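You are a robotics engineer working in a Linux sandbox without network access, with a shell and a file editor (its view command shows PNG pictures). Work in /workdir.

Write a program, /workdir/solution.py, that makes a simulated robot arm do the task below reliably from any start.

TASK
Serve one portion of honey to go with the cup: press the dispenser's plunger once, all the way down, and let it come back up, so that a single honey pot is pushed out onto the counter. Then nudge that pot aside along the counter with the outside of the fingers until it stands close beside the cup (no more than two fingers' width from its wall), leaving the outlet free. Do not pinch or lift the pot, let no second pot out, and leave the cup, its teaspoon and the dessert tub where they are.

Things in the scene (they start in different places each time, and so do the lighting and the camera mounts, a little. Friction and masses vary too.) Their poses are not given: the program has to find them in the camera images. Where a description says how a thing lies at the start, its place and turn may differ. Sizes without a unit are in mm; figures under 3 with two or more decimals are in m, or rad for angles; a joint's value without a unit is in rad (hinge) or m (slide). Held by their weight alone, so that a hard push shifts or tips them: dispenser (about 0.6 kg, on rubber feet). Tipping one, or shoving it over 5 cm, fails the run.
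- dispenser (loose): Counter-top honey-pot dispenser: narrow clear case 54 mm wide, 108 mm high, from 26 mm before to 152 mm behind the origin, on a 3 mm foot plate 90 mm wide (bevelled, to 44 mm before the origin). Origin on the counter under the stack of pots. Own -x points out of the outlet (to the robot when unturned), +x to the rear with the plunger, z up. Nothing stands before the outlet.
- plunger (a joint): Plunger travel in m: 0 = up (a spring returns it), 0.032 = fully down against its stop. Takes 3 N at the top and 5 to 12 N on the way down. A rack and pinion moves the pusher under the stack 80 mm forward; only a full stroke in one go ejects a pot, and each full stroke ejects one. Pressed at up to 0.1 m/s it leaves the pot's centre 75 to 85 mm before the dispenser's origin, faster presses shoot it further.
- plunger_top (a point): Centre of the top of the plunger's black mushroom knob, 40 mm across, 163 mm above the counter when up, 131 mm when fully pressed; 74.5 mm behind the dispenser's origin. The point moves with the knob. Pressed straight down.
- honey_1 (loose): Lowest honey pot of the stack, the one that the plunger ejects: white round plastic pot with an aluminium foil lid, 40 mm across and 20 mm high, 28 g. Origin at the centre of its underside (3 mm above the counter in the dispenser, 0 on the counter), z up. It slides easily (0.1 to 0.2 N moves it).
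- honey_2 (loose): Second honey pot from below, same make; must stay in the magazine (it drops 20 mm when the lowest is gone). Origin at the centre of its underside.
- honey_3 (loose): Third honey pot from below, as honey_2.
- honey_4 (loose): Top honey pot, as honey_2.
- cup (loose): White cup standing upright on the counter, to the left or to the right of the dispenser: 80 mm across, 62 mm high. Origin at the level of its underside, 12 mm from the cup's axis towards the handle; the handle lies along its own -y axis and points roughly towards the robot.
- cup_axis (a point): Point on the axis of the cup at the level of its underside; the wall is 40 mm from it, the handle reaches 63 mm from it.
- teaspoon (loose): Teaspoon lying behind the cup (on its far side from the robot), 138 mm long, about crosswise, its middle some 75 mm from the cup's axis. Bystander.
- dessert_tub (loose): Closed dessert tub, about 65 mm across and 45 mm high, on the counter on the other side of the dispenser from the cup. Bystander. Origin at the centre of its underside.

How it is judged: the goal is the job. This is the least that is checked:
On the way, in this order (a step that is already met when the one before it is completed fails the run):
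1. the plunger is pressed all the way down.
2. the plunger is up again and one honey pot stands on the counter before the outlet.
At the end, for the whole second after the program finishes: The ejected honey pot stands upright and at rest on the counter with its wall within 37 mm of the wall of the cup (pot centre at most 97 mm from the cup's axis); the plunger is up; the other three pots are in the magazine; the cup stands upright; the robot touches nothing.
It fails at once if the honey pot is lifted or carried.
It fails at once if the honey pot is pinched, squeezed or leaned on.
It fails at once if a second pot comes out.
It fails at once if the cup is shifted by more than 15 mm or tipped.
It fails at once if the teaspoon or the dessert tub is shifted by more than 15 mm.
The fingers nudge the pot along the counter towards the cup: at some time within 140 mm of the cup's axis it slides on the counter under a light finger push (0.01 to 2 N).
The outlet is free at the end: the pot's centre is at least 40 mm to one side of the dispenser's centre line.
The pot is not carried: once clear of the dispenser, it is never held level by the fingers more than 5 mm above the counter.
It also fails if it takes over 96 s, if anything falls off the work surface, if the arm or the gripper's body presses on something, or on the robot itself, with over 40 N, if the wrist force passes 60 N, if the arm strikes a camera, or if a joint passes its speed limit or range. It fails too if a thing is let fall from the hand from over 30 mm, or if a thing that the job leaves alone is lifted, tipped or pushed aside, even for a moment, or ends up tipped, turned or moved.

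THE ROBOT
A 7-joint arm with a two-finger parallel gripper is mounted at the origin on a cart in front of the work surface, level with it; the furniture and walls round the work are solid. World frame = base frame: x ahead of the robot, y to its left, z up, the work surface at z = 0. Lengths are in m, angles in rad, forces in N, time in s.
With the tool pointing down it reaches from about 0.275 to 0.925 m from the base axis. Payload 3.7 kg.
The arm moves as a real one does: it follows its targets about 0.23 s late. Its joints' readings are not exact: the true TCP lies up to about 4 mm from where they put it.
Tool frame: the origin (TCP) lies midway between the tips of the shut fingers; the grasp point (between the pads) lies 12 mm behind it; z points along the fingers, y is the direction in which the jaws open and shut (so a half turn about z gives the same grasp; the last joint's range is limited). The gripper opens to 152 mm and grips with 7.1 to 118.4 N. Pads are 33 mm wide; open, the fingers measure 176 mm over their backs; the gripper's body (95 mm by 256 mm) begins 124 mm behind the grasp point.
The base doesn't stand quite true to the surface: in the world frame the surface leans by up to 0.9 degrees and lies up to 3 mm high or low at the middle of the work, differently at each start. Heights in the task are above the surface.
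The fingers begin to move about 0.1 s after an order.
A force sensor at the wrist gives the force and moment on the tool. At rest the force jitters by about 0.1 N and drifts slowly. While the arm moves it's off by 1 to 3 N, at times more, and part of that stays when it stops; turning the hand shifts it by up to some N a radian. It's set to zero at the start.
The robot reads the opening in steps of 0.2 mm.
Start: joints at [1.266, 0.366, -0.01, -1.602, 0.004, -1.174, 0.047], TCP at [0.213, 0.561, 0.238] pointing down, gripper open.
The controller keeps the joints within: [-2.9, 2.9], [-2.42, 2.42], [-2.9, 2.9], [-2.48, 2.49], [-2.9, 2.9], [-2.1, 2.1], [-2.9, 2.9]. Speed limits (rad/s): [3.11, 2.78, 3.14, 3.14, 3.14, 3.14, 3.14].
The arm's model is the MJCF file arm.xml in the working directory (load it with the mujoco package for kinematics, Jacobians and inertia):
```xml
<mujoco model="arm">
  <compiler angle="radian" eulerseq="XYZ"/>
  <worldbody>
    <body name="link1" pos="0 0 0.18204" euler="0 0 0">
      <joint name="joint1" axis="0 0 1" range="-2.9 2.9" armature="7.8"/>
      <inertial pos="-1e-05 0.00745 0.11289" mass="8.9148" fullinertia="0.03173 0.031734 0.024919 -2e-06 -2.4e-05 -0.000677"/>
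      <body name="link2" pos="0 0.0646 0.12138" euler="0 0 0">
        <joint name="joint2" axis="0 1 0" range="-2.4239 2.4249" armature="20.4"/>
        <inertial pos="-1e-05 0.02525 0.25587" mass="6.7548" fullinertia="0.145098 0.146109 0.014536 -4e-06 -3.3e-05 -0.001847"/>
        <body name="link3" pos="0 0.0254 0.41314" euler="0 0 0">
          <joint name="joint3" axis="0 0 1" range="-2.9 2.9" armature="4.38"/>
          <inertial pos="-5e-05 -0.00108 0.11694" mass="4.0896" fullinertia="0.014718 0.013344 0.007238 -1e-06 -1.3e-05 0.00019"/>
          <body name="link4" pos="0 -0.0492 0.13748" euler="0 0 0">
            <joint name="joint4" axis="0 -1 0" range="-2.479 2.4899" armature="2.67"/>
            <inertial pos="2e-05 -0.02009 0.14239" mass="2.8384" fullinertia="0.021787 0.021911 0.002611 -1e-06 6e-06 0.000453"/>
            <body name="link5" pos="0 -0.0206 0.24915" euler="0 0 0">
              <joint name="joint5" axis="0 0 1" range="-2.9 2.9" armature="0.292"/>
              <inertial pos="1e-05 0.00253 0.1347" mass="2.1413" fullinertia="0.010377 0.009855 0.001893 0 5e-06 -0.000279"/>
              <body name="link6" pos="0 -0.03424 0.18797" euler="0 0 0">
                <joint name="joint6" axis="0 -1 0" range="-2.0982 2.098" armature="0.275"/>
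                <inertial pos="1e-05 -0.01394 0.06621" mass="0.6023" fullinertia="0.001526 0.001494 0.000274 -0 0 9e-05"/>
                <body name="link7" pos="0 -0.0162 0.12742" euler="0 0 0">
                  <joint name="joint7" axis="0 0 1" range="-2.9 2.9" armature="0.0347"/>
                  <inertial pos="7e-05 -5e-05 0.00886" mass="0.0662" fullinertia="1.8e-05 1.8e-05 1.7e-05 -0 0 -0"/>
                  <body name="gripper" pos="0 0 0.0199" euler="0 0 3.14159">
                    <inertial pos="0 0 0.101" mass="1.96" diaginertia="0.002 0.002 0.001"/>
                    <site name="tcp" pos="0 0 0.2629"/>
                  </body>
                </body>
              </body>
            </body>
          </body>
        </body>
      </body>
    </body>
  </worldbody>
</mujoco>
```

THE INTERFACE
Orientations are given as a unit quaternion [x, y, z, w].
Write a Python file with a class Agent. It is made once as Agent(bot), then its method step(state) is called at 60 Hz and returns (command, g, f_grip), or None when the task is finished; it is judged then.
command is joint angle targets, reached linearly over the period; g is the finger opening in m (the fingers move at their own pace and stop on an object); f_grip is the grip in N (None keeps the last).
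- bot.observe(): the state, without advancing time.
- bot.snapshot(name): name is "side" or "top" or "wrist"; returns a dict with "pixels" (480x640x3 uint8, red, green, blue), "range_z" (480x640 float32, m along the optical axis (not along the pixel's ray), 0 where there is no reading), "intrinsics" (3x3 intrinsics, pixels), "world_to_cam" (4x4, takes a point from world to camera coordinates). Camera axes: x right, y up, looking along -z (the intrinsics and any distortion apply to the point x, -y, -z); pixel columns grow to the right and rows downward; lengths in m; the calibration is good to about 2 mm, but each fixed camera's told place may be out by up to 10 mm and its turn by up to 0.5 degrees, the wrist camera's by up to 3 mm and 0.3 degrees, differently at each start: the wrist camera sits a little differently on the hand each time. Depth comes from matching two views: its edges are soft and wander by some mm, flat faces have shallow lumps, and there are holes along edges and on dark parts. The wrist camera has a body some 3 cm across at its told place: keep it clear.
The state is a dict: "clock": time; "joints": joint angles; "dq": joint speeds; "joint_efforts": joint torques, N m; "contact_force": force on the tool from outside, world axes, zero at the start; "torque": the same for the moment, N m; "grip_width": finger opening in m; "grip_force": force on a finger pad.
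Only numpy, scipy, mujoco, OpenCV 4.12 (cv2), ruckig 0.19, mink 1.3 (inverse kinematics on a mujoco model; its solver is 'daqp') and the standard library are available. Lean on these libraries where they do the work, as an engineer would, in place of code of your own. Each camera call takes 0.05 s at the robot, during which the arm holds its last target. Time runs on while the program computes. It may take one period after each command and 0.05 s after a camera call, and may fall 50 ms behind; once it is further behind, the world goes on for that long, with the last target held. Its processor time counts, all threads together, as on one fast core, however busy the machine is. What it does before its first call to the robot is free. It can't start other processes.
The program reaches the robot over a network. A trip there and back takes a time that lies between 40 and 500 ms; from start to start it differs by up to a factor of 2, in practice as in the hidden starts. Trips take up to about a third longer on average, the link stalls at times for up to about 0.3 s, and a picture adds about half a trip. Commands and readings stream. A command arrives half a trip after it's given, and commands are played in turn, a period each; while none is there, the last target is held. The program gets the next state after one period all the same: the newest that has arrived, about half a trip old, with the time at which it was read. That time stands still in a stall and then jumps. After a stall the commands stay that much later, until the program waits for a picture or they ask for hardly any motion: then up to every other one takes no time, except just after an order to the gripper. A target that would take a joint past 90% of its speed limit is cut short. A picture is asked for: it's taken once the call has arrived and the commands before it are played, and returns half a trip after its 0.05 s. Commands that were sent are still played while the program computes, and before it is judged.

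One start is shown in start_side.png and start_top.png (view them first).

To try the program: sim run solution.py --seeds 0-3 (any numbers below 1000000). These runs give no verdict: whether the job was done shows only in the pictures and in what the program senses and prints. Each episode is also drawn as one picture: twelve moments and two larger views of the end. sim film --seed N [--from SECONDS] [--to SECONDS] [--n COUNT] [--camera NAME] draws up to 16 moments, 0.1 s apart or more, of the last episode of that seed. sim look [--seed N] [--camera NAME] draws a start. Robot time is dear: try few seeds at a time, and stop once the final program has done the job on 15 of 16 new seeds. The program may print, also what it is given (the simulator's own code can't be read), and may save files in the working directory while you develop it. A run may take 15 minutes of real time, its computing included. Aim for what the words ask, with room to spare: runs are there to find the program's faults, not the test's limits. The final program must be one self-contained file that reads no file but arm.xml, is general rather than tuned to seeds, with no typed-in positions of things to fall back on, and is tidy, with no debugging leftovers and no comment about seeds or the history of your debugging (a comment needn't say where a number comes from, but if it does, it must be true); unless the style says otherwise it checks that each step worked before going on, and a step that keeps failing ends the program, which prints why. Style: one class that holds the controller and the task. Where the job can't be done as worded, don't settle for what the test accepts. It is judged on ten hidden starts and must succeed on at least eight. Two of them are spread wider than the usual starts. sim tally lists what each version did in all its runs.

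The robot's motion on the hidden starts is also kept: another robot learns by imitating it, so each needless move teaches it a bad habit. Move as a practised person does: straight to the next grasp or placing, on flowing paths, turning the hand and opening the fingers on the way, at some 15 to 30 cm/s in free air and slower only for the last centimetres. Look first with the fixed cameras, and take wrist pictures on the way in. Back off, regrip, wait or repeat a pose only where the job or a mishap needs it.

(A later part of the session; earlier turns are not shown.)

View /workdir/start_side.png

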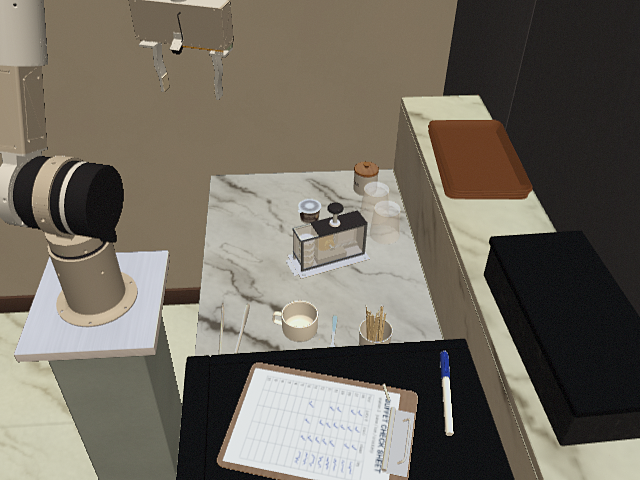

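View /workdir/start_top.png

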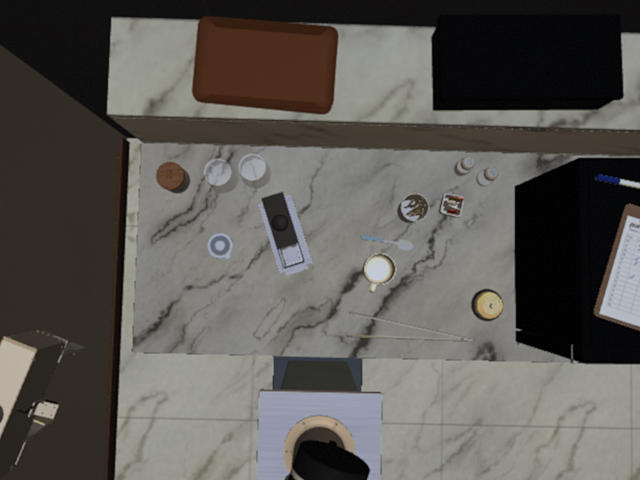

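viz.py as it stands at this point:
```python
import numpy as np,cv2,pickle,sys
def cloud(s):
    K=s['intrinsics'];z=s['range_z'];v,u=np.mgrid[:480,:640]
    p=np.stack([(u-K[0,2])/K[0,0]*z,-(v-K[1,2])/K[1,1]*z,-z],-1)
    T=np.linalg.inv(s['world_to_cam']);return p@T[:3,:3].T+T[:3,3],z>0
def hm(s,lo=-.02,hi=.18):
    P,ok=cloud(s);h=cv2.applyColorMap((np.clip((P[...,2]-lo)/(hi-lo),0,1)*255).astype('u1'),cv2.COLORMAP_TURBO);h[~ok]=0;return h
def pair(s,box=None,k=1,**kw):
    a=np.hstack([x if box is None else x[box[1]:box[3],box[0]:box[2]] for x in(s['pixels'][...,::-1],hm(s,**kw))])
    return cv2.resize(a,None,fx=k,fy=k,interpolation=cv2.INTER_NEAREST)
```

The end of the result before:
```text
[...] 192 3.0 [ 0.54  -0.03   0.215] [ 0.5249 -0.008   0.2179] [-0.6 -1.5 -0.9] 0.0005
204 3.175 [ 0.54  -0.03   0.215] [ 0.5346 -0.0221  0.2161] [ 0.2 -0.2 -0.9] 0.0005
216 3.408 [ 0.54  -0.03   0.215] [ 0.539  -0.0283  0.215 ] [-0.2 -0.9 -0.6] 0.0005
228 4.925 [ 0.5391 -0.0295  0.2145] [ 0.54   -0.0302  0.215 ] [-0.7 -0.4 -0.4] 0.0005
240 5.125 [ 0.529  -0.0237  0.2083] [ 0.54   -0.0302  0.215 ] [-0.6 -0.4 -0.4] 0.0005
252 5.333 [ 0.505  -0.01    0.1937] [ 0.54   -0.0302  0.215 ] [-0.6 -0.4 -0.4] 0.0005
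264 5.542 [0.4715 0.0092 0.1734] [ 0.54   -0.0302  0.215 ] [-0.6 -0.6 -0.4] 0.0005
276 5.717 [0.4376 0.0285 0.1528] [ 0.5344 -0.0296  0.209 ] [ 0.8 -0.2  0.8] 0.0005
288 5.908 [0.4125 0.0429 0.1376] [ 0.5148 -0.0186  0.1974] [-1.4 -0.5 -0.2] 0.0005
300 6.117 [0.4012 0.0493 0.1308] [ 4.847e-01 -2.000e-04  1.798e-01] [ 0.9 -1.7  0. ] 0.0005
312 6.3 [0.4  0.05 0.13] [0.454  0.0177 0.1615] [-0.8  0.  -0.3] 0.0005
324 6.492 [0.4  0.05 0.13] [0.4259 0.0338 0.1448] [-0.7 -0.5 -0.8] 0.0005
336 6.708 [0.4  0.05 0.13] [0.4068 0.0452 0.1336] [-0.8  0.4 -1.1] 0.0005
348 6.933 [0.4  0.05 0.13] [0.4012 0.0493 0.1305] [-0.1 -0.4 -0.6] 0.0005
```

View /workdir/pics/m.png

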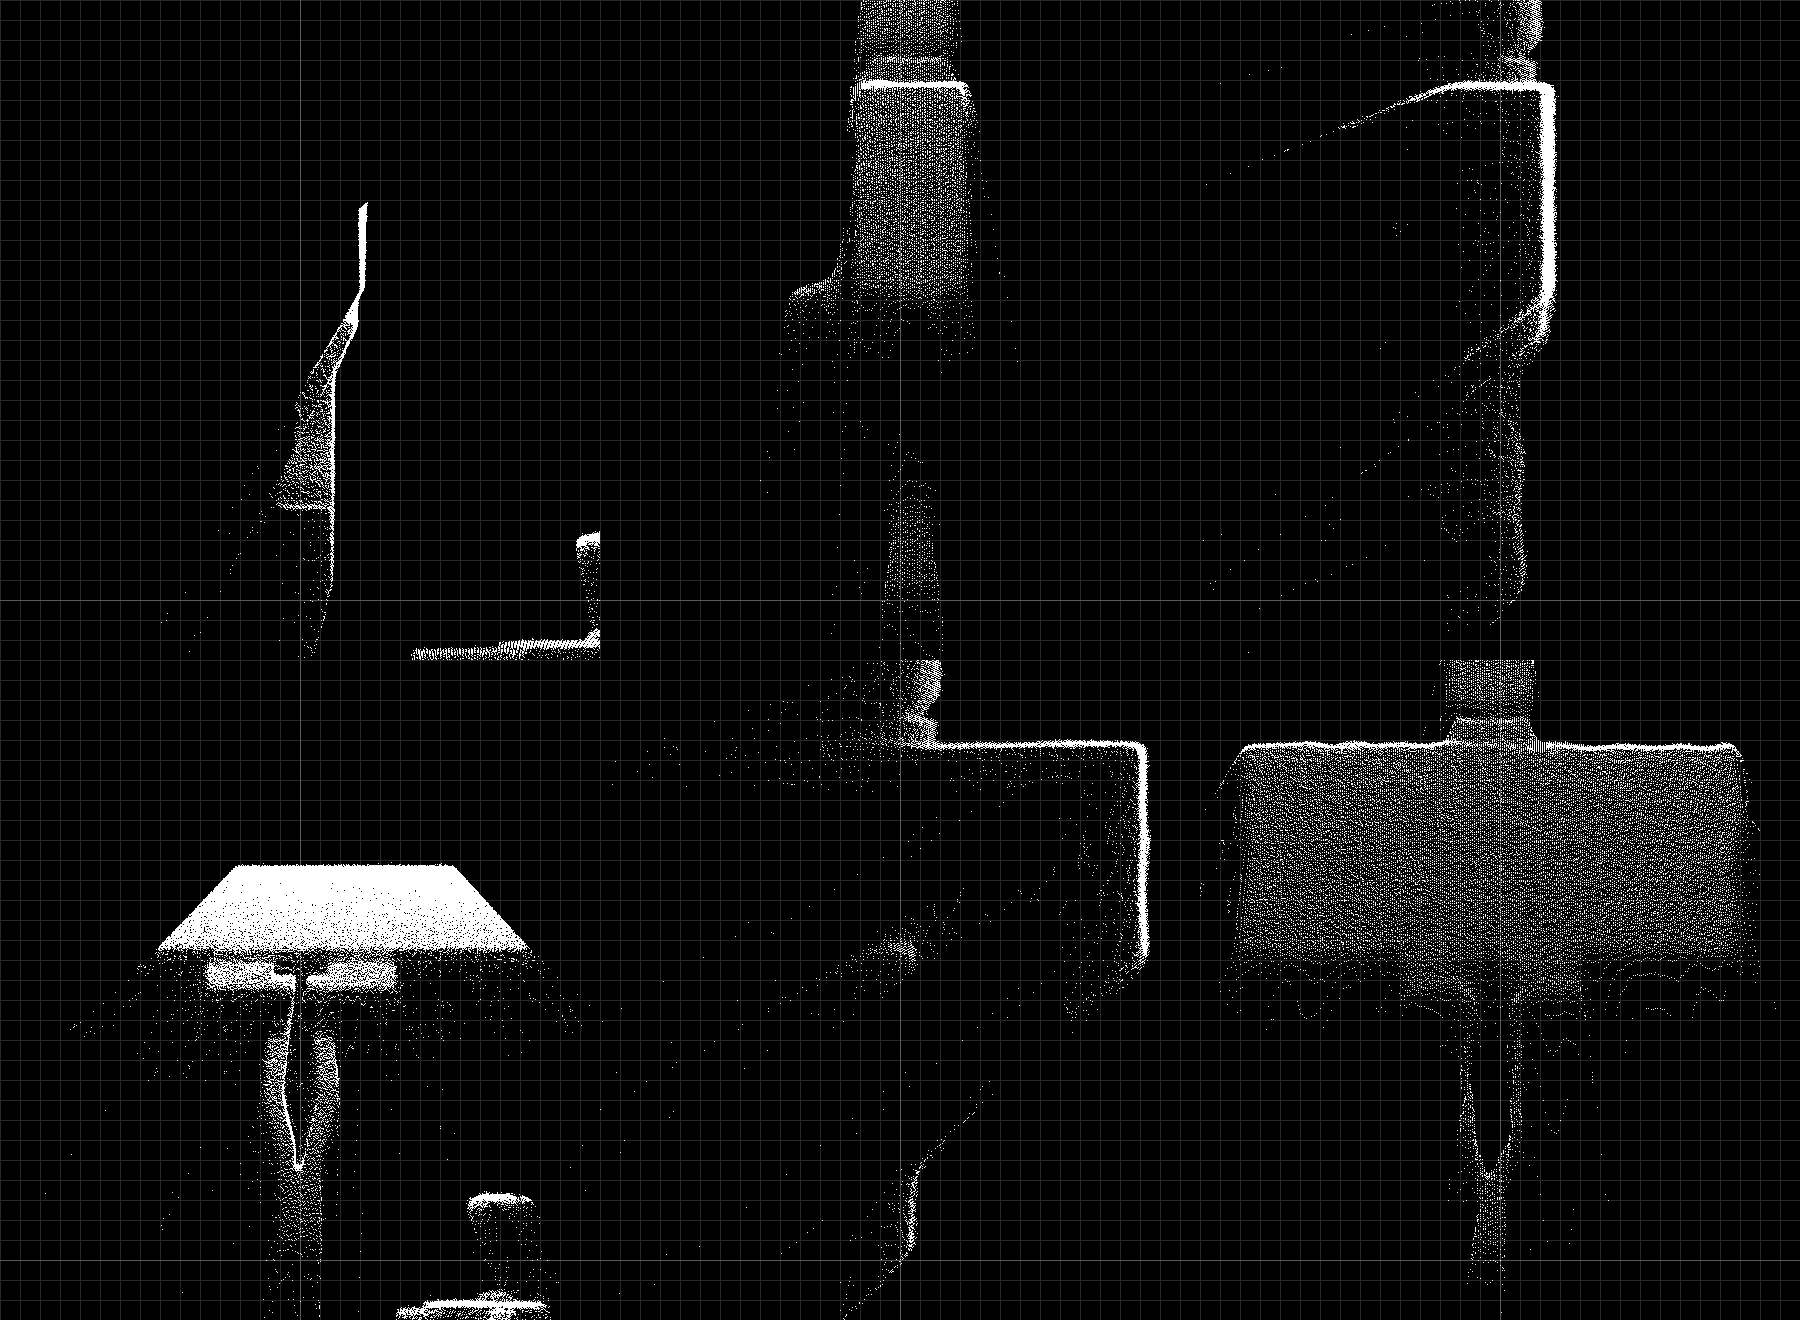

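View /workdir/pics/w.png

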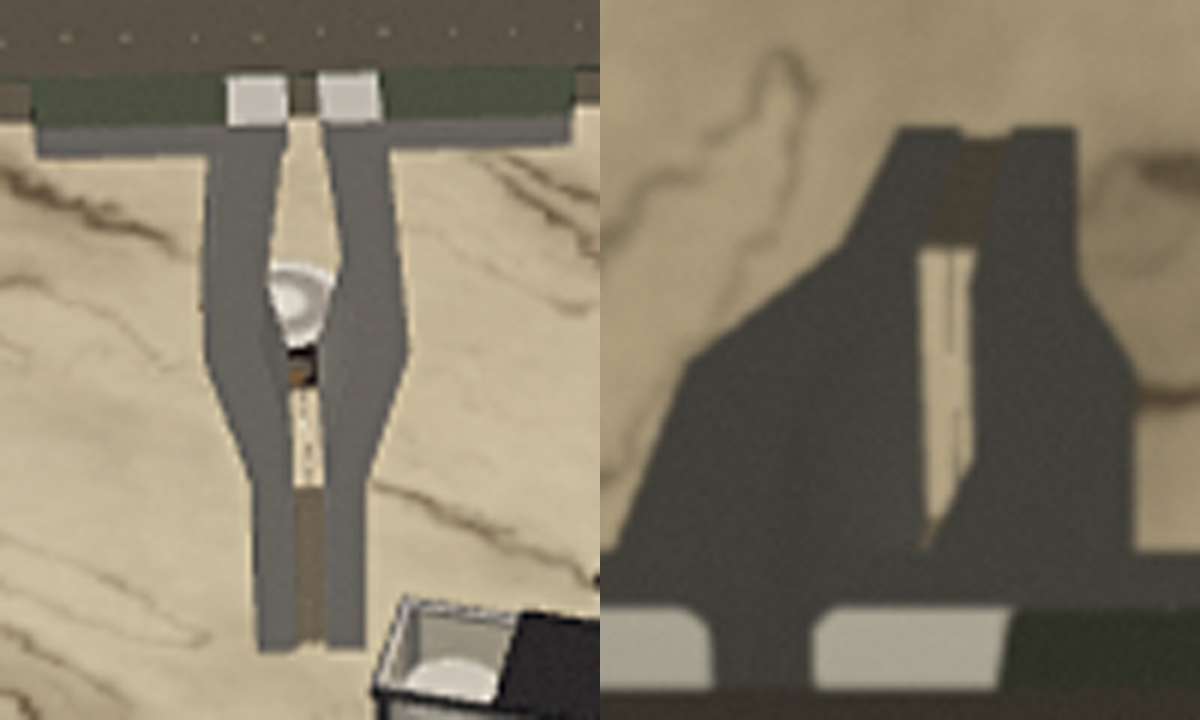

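```bash
cd /workdir; cat > solution.py <<'E'
"""Serve one honey pot: press the dispenser's plunger, then nudge the pot beside the cup.

Both are done with the fingers shut and the hand pointing down: the finger tips press the knob and the
flat back of one finger pushes the pot. Lengths are in m; heights are above the counter.
"""
import cv2
import mink
import mujoco
import numpy as np
from ruckig import InputParameter, OutputParameter, Result, Ruckig
from scipy.optimize import least_squares
from scipy.spatial.transform import Rotation

DT = 1 / 60

# The dispenser, in its own frame (x to the rear).
CASE_FRONT, CASE_REAR, CASE_HALF_WIDTH, CASE_HEIGHT = -0.026, 0.152, 0.027, 0.108
FOOT_FRONT, FOOT_HALF_WIDTH = -0.044, 0.045
KNOB_X, KNOB_RADIUS, KNOB_HEIGHT, STROKE = 0.0745, 0.020, 0.163, 0.032
EJECTED_X, FULL_STACK_HEIGHT = -0.080, 0.083

POT_RADIUS, POT_HEIGHT = 0.020, 0.020
CUP_RADIUS, CUP_HEIGHT = 0.040, 0.062
SERVED_GAP, MAX_GAP = 0.017, 0.031      # pot wall to cup wall: aimed at, accepted
MIN_OUTLET_OFFSET = 0.050

# The shut hand, in the tool frame: half sizes in x and y, and how far above the tips each part begins.
FINGER_HALF_X, FINGER_HALF_Y = 0.0165, 0.011
HAND_PARTS = ((FINGER_HALF_X, FINGER_HALF_Y, 0.0), (FINGER_HALF_X, 0.021, 0.040),
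              (0.030, 0.050, 0.095), (0.048, 0.128, 0.115))
GRIP_FORCE = 30.0

FREE_SPEED, NEAR_SPEED, PRESS_SPEED, CREEP_SPEED = 0.28, 0.15, 0.04, 0.004
TOUCH_SPEED, PUSH_SPEED = 0.05, 0.10
ACCELERATION, JERK = 0.7, 5.0
STOP_FORCE = 20.0                       # well above the 12 N that the plunger takes on its way
PUSH_HEIGHT, LOOK_HEIGHT, RUN_UP = 0.008, 0.090, 0.012
ATTEMPTS = 3

# The height map covers the part of the world that the arm can work in.
MAP_CORNER, MAP_CELL, MAP_SHAPE = np.array([0.15, -0.60]), 0.003, (240, 400)


class Agent:
    def __init__(self, bot):
        model = mujoco.MjModel.from_xml_path("arm.xml")
        self.command = mink.Configuration(model)
        self.reading = mink.Configuration(model)
        self.tool_task = mink.FrameTask("tcp", "site", position_cost=1.0, orientation_cost=1.0)
        self.elbow_task = mink.PostureTask(model, cost=[0, 0, 0.01, 0, 0, 0, 0])
        self.limits = [mink.ConfigurationLimit(model)]
        self.cells = MAP_CORNER + MAP_CELL * np.indices(MAP_SHAPE).transpose(1, 2, 0)
        self.bot = bot
        self.state = None
        self.position = self.yaw = None             # the commanded tool pose
        self.counter = None                         # z = a x + b y + c
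        self.origin = self.heading = None           # of the dispenser
        self.cup = self.heights = None
        self.task = self.serve()

    def step(self, state):
        self.state = state
        try:
            joints = next(self.task, None)
        except RuntimeError as reason:
            print(f"Stopped: {reason}")
            return None
        return None if joints is None else (joints, 0.0, GRIP_FORCE)

    # ------------------------------------------------------------------ the task

    def serve(self):
        self.command.update(self.state["joints"])
        self.elbow_task.set_target(self.command.q)
        self.position, axes = self.tool_pose()
        self.yaw = np.arctan2(axes[1, 0], axes[0, 0])
        self.survey()
        pot = yield from self.dispense()
        yield from self.bring_to_cup(pot)

    def dispense(self):
        """Press until a pot is out; ends with the hand above the start of the push."""
        for _ in range(ATTEMPTS):
            above_knob = self.above(self.on_dispenser(KNOB_X), KNOB_HEIGHT + 0.045)
            # The hand's long side stays parallel to the counter's back wall.
            yield from self.move([self.over(self.position, above_knob[2]), above_knob], FREE_SPEED, yaw=0.0)
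            self.inspect_dispenser((yield from self.look()))
            expected = self.on_dispenser(EJECTED_X)
            path, yaws = self.plan_push(expected)
            yield from self.press()

            start = self.above(path[0], LOOK_HEIGHT)
            clear = self.above(self.position, KNOB_HEIGHT + 0.025)
            yield from self.move([clear, self.over(start, clear[2] - 0.02), start],
                                 [NEAR_SPEED, FREE_SPEED, FREE_SPEED], yaw=yaws[0], turn=(0.25, 1.0))
            points = yield from self.look()
            if self.stack_height(points) < FULL_STACK_HEIGHT - POT_HEIGHT / 2:
                self.check_plunger_is_up(points)
                return self.find_pot(points, expected)
        raise RuntimeError("the dispenser gives no pot")

    def press(self):
        """Push the knob straight down in one stroke, creeping the last millimetres until the stop is felt."""
        knob = self.on_dispenser(KNOB_X)
        free_force = self.state["contact_force"][2]
        bottom = KNOB_HEIGHT - STROKE

        def at_stop():
            return self.state["contact_force"][2] - free_force > STOP_FORCE

        heights = (KNOB_HEIGHT + 0.020, KNOB_HEIGHT + 0.005, bottom + 0.003, bottom - 0.008)
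        yield from self.move([self.above(knob, h) for h in heights],
                             [NEAR_SPEED, NEAR_SPEED, PRESS_SPEED, CREEP_SPEED], until=at_stop)

    def bring_to_cup(self, pot):
        for _ in range(ATTEMPTS):
            path, yaws = self.plan_push(pot)
            expected = yield from self.push(path, yaws)
            points = yield from self.look()
            pot = self.find_pot(points, expected)
            self.refine_cup(points)
            gap = np.linalg.norm(pot - self.cup) - CUP_RADIUS - POT_RADIUS
            if gap < MAX_GAP and abs(self.in_dispenser(pot)[1]) > MIN_OUTLET_OFFSET:
                print(f"Served: the pot stands {gap * 1000:.0f} mm from the cup.")
                return
        raise RuntimeError("the pot does not get to the cup")

    def push(self, path, yaws):
        """Come down behind the pot, slide it along the path and rise away; returns where it should be."""
        ahead = self.unit(path[-1] - path[-2])
        way_in = [self.above(path[0], 0.035), self.above(path[0], PUSH_HEIGHT)]
        if np.linalg.norm(path[0] - self.position[:2]) > 0.025:
            yield from self.move([self.above(path[0], LOOK_HEIGHT)], FREE_SPEED, yaw=yaws[0])
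        stroke = [self.above(p, PUSH_HEIGHT) for p in path[1:]]
        speeds = [NEAR_SPEED, 0.08, TOUCH_SPEED] + [PUSH_SPEED] * (len(stroke) - 1)
        yield from self.move(way_in + stroke, speeds, yaw=[yaws[0], *yaws], rounding=0.008)
        back = path[-1] - 0.012 * ahead
        yield from self.move([self.above(back, PUSH_HEIGHT + 0.008), self.above(back, LOOK_HEIGHT)], NEAR_SPEED)
        return path[-1] + (FINGER_HALF_Y + POT_RADIUS) * ahead

    # ------------------------------------------------------------------ planning the push

    def plan_push(self, pot):
        """The finger's path and the hand's yaws for the shortest, straightest push with room all round.

        The candidates are straight lines and gentle arcs from the pot to places round the cup. The back
        of the finger stays square to the path.
        """
        room = self.clearance_maps(pot)
        towards_pot = np.arctan2(*(pot - self.cup)[::-1])
        side = np.sign(np.sin(towards_pot + np.pi - self.heading))
        t = np.linspace(0, 1, 25)[:, None]
        best_cost, best = np.inf, None
        for swing in np.radians(np.arange(-60, 61, 10)):
            goal = self.cup + (CUP_RADIUS + POT_RADIUS + SERVED_GAP) * self.direction(towards_pot + swing)
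            if abs(self.in_dispenser(goal)[1]) < MIN_OUTLET_OFFSET + 0.01:
                continue
            chord = goal - pot
            for bend in np.linspace(-0.3, 0.3, 13):
                middle = pot + chord / 2 + bend * np.array([-chord[1], chord[0]])
                centres = (1 - t) ** 2 * pot + 2 * t * (1 - t) * middle + t ** 2 * goal
                ahead = self.unit((1 - t) * (middle - pot) + t * (goal - middle))
                path = centres - (FINGER_HALF_Y + POT_RADIUS) * ahead
                path, ahead = np.vstack([path[0] - RUN_UP * ahead[0], path]), np.vstack([ahead[0], ahead])
                across = side * ahead[:, ::-1] * [1, -1]
                clearance = (self.lookup(room[0], centres) - POT_RADIUS)[1:]
                for (half_x, half_y, _), distances in zip(HAND_PARTS, room):
                    x, y = np.meshgrid(np.linspace(-half_x, half_x, 3), np.linspace(-half_y, half_y, 7))
                    spots = path + x.reshape(-1, 1, 1) * across + y.reshape(-1, 1, 1) * ahead
                    clearance = np.append(clearance, self.lookup(distances, spots).min(axis=0))
                tightness = np.maximum(0.014 - clearance, 0)
                cost = np.linalg.norm(chord) + 0.25 * abs(bend) + 10 * tightness.max() + tightness.sum()
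                if cost < best_cost and clearance.min() > 0.001:
                    best_cost, best = cost, (path, np.unwrap(np.arctan2(across[:, 1], across[:, 0])))
        if best is None:
            raise RuntimeError("there is no free way for the pot to the cup")
        return best

    def clearance_maps(self, pot):
        """For each part of the hand, every cell's distance to the nearest thing high enough to meet it."""
        heights = self.heights.copy()
        x, y = self.in_dispenser(self.cells).transpose(2, 0, 1)
        heights[(x > EJECTED_X - 0.02) & (x < CASE_REAR) & (abs(y) < FOOT_HALF_WIDTH)] = 0
        heights[np.linalg.norm(self.cells - pot, axis=2) < POT_RADIUS + 0.009] = 0
        heights[(x > FOOT_FRONT) & (x < CASE_REAR + 0.01) & (abs(y) < FOOT_HALF_WIDTH)] = PUSH_HEIGHT
        heights[(x > CASE_FRONT) & (x < CASE_REAR) & (abs(y) < CASE_HALF_WIDTH)] = CASE_HEIGHT
        heights[np.hypot(x - KNOB_X, y) < KNOB_RADIUS] = KNOB_HEIGHT
        heights[np.linalg.norm(self.cells - self.cup, axis=2) < CUP_RADIUS] = CUP_HEIGHT
        return [MAP_CELL * cv2.distanceTransform((heights < begins + 0.005).astype(np.uint8), cv2.DIST_L2, 5)
                for _, _, begins in HAND_PARTS]

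    # ------------------------------------------------------------------ seeing

    def survey(self):
        """Find the counter, the dispenser and the cup in the top camera's picture."""
        picture = self.bot.snapshot("top")
        world, valid = self.unproject(picture)
        valid &= self.in_map(world[..., :2])
        self.counter = np.zeros(3)
        self.fit_counter(world[valid], bands=(0.03, 0.015, 0.008))
        points = self.level(world[valid])
        heights = self.rasterize(points[:, :2], points[:, 2])
        self.find_dispenser(heights)
        self.find_cup(heights, self.rasterize(points[:, :2], picture["pixels"][valid].min(axis=1)))
        self.heights = np.nan_to_num(heights) - 0.005       # less this camera's lumps

    def find_dispenser(self, heights):
        """Match a case-sized block with bare counter round it, at every likely heading."""
        tall = ((heights > 0.07) & (heights < 0.19)).astype(np.float32)
        evidence = tall - (heights < 0.04)
        offsets = MAP_CELL * (np.indices((81, 81)).transpose(1, 2, 0) - 40)
        best = -np.inf
        for heading in np.radians(np.arange(-72, 73, 4)):
            local = abs(offsets @ self.rotation(heading))
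            outside = np.max(local - [(CASE_REAR - CASE_FRONT) / 2, CASE_HALF_WIDTH], axis=2)
            block, margin = outside < 0, (outside > 0.003) & (outside < 0.021)
            template = (block / block.sum() - margin / margin.sum()).astype(np.float32)
            score = cv2.filter2D(evidence, -1, template, borderType=cv2.BORDER_CONSTANT)
            if score.max() > best:
                best, self.heading = score.max(), heading
                self.origin = self.peak(score) - (CASE_REAR + CASE_FRONT) / 2 * self.direction(heading)
        if best < 1.0:
            raise RuntimeError("the dispenser is not in the top camera's picture")

    def find_cup(self, heights, whiteness):
        """Match a low, white, hollow ring of the cup's size."""
        radius = MAP_CELL * np.hypot(*(np.indices((45, 45)) - 22))

        def share(mask, inner, outer):
            zone = ((radius >= inner) & (radius < outer)).astype(np.float32)
            return cv2.filter2D(mask.astype(np.float32), -1, zone / zone.sum())

        low, raised = heights < 0.018, (heights > 0.018) & (heights < CUP_HEIGHT + 0.012)
        white = whiteness > 1.15 * np.median(whiteness[abs(heights) < 0.005])
        score = (share(raised, 0.032, 0.043) - share(low, 0.032, 0.043) + share(low, 0.0, 0.022)
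                 + share(low, 0.050, 0.062) + share(white, 0.0, CUP_RADIUS) - 3 * share(heights > 0.08, 0.0, 0.05))
        if score.max() < 2.0:
            raise RuntimeError("the cup is not in the top camera's picture")
        self.cup = self.peak(score)

    def look(self):
        """Take a wrist picture once the hand is still; returns its points as x, y and height."""
        for _ in range(6):
            yield self.command.q
        picture = self.bot.snapshot("wrist")
        world, valid = self.unproject(picture)
        depth = picture["range_z"]
        window = np.ones((3, 3), np.uint8)
        relief = cv2.dilate(depth, window) - cv2.erode(np.where(valid, depth, np.float32(9)), window)
        hand = valid & (world[..., 2] > self.position[2] - 0.01)
        hand &= np.linalg.norm(world[..., :2] - self.position[:2], axis=2) < 0.02 + 1.3 * (world[..., 2] - self.position[2]).clip(0)
        valid &= (relief < 0.04 * depth) & ~cv2.dilate(hand.astype(np.uint8), np.ones((9, 9), np.uint8)).astype(bool)
        world = world[valid & self.in_map(world[..., :2])]
        self.fit_counter(world, bands=(0.025, 0.008, 0.003))
        return self.level(world)

    def inspect_dispenser(self, points):
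        """Refine the dispenser's pose, and shift what the top camera saw by the same amount."""
        local = self.in_dispenser(points[:, :2])
        near = (local[:, 0] > CASE_FRONT - 0.03) & (local[:, 0] < CASE_REAR + 0.03) & (abs(local[:, 1]) < 0.06)
        lid = self.largest_patch(points[near & (abs(points[:, 2] - CASE_HEIGHT) < 0.005), :2])
        knob = self.largest_patch(points[near & (abs(points[:, 2] - KNOB_HEIGHT + 0.004) < 0.012), :2])
        if len(lid) < 500 or len(knob) < 100:
            raise RuntimeError("the dispenser is not under the hand")
        corners = cv2.boxPoints(cv2.minAreaRect(lid.astype(np.float32) * 1000)) / 1000
        length = max(corners[1] - corners[0], corners[2] - corners[1], key=np.linalg.norm)
        middle = self.on_dispenser(KNOB_X)
        self.heading = np.arctan(length[1] / length[0])
        self.origin = self.outline_centre(knob, KNOB_RADIUS) - KNOB_X * self.direction(self.heading)
        shift = self.on_dispenser(KNOB_X) - middle
        self.cup = self.cup + shift
        self.heights = self.lookup(self.heights, self.cells - shift)
        self.refine_cup(points)
        self.update_heights(points)

    def refine_cup(self, points):
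        """Fit the cup's rim, if enough of it is in view."""
        rim = points[(np.linalg.norm(points[:, :2] - self.cup, axis=1) < CUP_RADIUS + 0.015)
                     & (abs(points[:, 2] - CUP_HEIGHT + 0.005) < 0.012), :2]
        bearings = np.arctan2(*(rim - self.cup).T)
        if np.count_nonzero(np.histogram(bearings, 12, (-np.pi, np.pi))[0] > 3) >= 7:
            self.cup = self.circle_centre(rim, CUP_RADIUS - 0.002, self.cup)

    def find_pot(self, points, expected):
        self.update_heights(points)
        distance = np.linalg.norm(points[:, :2] - expected, axis=1)
        candidates = (abs(points[:, 2] - POT_HEIGHT) < 0.004) & (distance < 0.3)
        labels = self.patches(points[candidates, :2])
        found = []
        for label in np.flatnonzero(np.bincount(labels) > 150):
            lid = points[candidates, :2][labels == label]
            area = cv2.contourArea(cv2.convexHull(lid.astype(np.float32)))
            centre = self.outline_centre(lid, POT_RADIUS)
            around = np.linalg.norm(points[:, :2] - centre, axis=1) < POT_RADIUS
            if (0.55 < area / (np.pi * POT_RADIUS ** 2) < 1.35
                    and np.mean(abs(points[around, 2] - POT_HEIGHT) < 0.004) > 0.6):
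                found.append(centre)
        if not found:
            raise RuntimeError("no upright honey pot is in view")
        return min(found, key=lambda centre: np.linalg.norm(centre - expected))

    def stack_height(self, points):
        top = points[np.linalg.norm(points[:, :2] - self.origin, axis=1) < 0.012, 2]
        if len(top) < 20:
            raise RuntimeError("the stack of pots is not in view")
        return np.median(top)

    def check_plunger_is_up(self, points):
        knob = points[np.linalg.norm(points[:, :2] - self.on_dispenser(KNOB_X), axis=1) < KNOB_RADIUS, 2]
        knob = knob[knob > CASE_HEIGHT + 0.015]
        if len(knob) > 100 and np.percentile(knob, 95) < KNOB_HEIGHT - 0.015:
            raise RuntimeError("the plunger has not come back up")

    def update_heights(self, points):
        seen = self.rasterize(points[:, :2], points[:, 2])
        self.heights = np.where(np.isnan(seen), self.heights, seen)

    def fit_counter(self, world, bands):
        world = world[::11]
        for band in bands:
            flat = world[abs(self.level(world)[:, 2]) < band]
            if len(flat) < 200:
                raise RuntimeError("the counter is not in view")
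            self.counter = np.linalg.lstsq(np.c_[flat[:, :2], np.ones(len(flat))], flat[:, 2], rcond=None)[0]

    @staticmethod
    def unproject(picture):
        depth, intrinsics = picture["range_z"], picture["intrinsics"]
        rows, columns = np.indices(depth.shape)
        camera = np.stack([(columns - intrinsics[0, 2]) / intrinsics[0, 0] * depth,
                           (intrinsics[1, 2] - rows) / intrinsics[1, 1] * depth, -depth], axis=2)
        pose = np.linalg.inv(picture["world_to_cam"])
        return camera @ pose[:3, :3].T + pose[:3, 3], depth > 0

    def rasterize(self, xy, values):
        """The greatest value in each cell of the map, NaN where there is none."""
        grid = np.full(MAP_SHAPE, -np.inf, np.float32)
        np.maximum.at(grid, self.cell_of(xy), values.astype(np.float32))
        return np.where(np.isinf(grid), np.float32(np.nan), grid)

    def patches(self, xy):
        """A label for each point, the same for points that hang together."""
        occupied = np.zeros(MAP_SHAPE, np.uint8)
        occupied[self.cell_of(xy)] = 1
        return self.lookup(cv2.connectedComponents(occupied)[1], xy)

    def largest_patch(self, xy):
        labels = self.patches(xy)
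        return xy[labels == np.bincount(labels, minlength=1).argmax()]

    def outline_centre(self, xy, radius):
        """The centre of a disc of known radius, part of which may be missing."""
        hull = cv2.convexHull(xy.astype(np.float32))[:, 0].astype(float)
        return self.circle_centre(hull, radius, hull.mean(axis=0))

    @staticmethod
    def circle_centre(xy, radius, guess):
        return least_squares(lambda centre: np.linalg.norm(xy - centre, axis=1) - radius, guess,
                             loss="soft_l1", f_scale=0.001).x

    # ------------------------------------------------------------------ moving

    def move(self, waypoints, speed, yaw=None, turn=(0.0, 1.0), rounding=0.05, until=None):
        """Move the tool through the waypoints on one rounded path, ending at rest.

        speed is one limit or one for each leg. yaw is one for each waypoint, or the final one, which is
        reached during the part `turn` of the way. The move brakes early once until() holds.
        """
        corners = np.vstack([self.position, *waypoints])
        legs = np.maximum(np.linalg.norm(np.diff(corners, axis=0), axis=1), 1e-6)
        marks = np.r_[0, np.cumsum(legs)]
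        speeds = np.broadcast_to(speed, legs.shape)
        yaws = np.r_[self.yaw, self.yaw if yaw is None else yaw]
        cuts = np.minimum(rounding, np.minimum(legs[:-1], legs[1:]) / 2)
        bends = np.diff(np.diff(corners, axis=0) / legs[:, None], axis=0)

        generator, goal, sample = Ruckig(1, DT), InputParameter(1), OutputParameter(1)
        goal.target_position, goal.max_acceleration, goal.max_jerk = [marks[-1]], [ACCELERATION], [JERK]
        s, result = 0.0, Result.Working
        while result == Result.Working and not (until and until()):
            # Slow down in time for the slower legs ahead.
            to_go = np.maximum(marks[:-1] - s - 0.07 * goal.current_velocity[0], 0)
            goal.max_velocity = [np.sqrt(speeds ** 2 + ACCELERATION * to_go)[marks[1:] >= min(s, marks[-1])].min()]
            result = generator.update(goal, sample)
            sample.pass_to_input(goal)
            s = sample.new_position[0]
            position = np.array([np.interp(s, marks, axis) for axis in corners.T])
            position += (np.maximum(cuts - abs(s - marks[1:-1]), 0) ** 2 / (4 * cuts)) @ bends
            if np.ndim(yaw):
                yield self.reach(position, np.interp(s, marks, yaws))
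            else:
                u = np.interp(s / marks[-1], turn, (0, 1))
                yield self.reach(position, yaws[0] + (yaws[1] - yaws[0]) * u * u * (3 - 2 * u))

    def reach(self, position, yaw):
        """Joint targets for the tool pointing down at this place, its x axis at this yaw."""
        self.position, self.yaw = position, yaw
        axes = mink.SO3.from_matrix(Rotation.from_euler("xz", [np.pi, yaw]).as_matrix())
        self.tool_task.set_target(mink.SE3.from_rotation_and_translation(axes, position))
        for _ in range(2):
            velocity = mink.solve_ik(self.command, [self.tool_task, self.elbow_task], DT, "daqp",
                                     damping=1e-6, limits=self.limits)
            self.command.integrate_inplace(velocity, DT)
        if np.linalg.norm(self.tool_task.compute_error(self.command)[:3]) > 0.005:
            raise RuntimeError("the arm cannot reach the place")
        return self.command.q

    def tool_pose(self):
        self.reading.update(self.state["joints"])
        pose = self.reading.get_transform_frame_to_world("tcp", "site")
        return pose.translation(), pose.rotation().as_matrix()

    # ------------------------------------------------------------------ geometry

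    def above(self, point, height):
        return self.over(point, self.counter @ [point[0], point[1], 1] + height)

    def level(self, world):
        return np.c_[world[:, :2], world[:, 2] - world[:, :2] @ self.counter[:2] - self.counter[2]]

    def on_dispenser(self, x):
        return self.origin + x * self.direction(self.heading)

    def in_dispenser(self, xy):
        return (xy - self.origin) @ self.rotation(self.heading)

    def peak(self, score):
        return self.cells[np.unravel_index(score.argmax(), MAP_SHAPE)]

    def lookup(self, grid, xy):
        return grid[self.cell_of(xy)]

    @staticmethod
    def cell_of(xy):
        index = np.clip(np.rint((xy - MAP_CORNER) / MAP_CELL).astype(int), 0, np.array(MAP_SHAPE) - 1)
        return index[..., 0], index[..., 1]

    @staticmethod
    def in_map(xy):
        return np.all((xy > MAP_CORNER) & (xy < MAP_CORNER + MAP_CELL * np.array(MAP_SHAPE)), axis=-1)

    @staticmethod
    def over(point, z):
        return np.array([point[0], point[1], z])

    @staticmethod
    def direction(angle):
        return np.array([np.cos(angle), np.sin(angle)])

    @staticmethod
    def rotation(angle):
        return np.array([[np.cos(angle), -np.sin(angle)], [np.sin(angle), np.cos(angle)]])

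    @staticmethod
    def unit(vector):
        return vector / np.linalg.norm(vector, axis=-1, keepdims=True)
E
cat > off0.py <<'E'
from viz import *
import solution as S,time
class B:
    def snapshot(s,n): return s.d[n]
b=B()
for k in(0,1):
    b.d=pickle.load(open(f'data/s{k}.pkl','rb'));a=S.Agent(b);t=time.time();a.survey();print(time.time()-t,a.origin,np.degrees(a.heading),a.cup,a.counter)
d=pickle.load(open('data/p1.pkl','rb'));b.d=d['a'];a.position=np.array([.54,-.03,.215])
def drain(g):
    try:
        while 1: next(g)
    except StopIteration as e: return e.value
t=time.time();p=drain(a.look());print(time.time()-t);a.inspect_dispenser(p);print(time.time()-t,a.origin,np.degrees(a.heading),a.cup,a.counter,a.stack_height(p))
t=time.time();path,y=a.plan_push(a.on_dispenser(-.08));print(time.time()-t,np.degrees(y[[0,-1]]))
im=cv2.applyColorMap((np.clip(a.heights/.16,0,1)**.5*255).astype('u1'),cv2.COLORMAP_TURBO);im[a.heights<.005]=0;im[a.cell_of(path)]=255
cv2.imwrite('pics/m.png',cv2.resize(im[::-1,::-1],None,fx=4,fy=4,interpolation=0))
r=np.linalg.norm(p[:,:2]-a.on_dispenser(S.KNOB_X),axis=1)
for x in np.arange(0,.024,.002):
    s=p[(r>=x)&(r<x+.002),2]; print(round(x,3),len(s),np.median(s).round(4))
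E
OMP_NUM_THREADS=1 python off0.py
```

View /workdir/pics/m.png

```text
0.2805492877960205 [0.58861311 0.06576791] -8.0 [0.453 0.342] [-0.01274449  0.00422455  0.00754152]
0.2890481948852539 [ 0.48844051 -0.03663485] -16.0 [ 0.408 -0.282] [ 1.12396796e-02 -2.90703759e-03 -1.46342554e-05]
0.052979469299316406
0.07920193672180176 [ 0.48324906 -0.03058036] -15.740908 [ 0.40975375 -0.26765811] [ 0.01552012  0.00635166 -0.00795434] 0.083751606139288
0.04736161231994629 [-4.93470831  6.48647797]
0.0 16 0.1631
0.002 43 0.163
0.004 69 0.1629
0.006 94 0.1627
0.008 117 0.1626
0.01 145 0.1621
0.012 162 0.1616
0.014 158 0.161
0.016 145 0.16
0.018 129 0.1567
0.02 107 0.1084
0.022 128 0.1082
```

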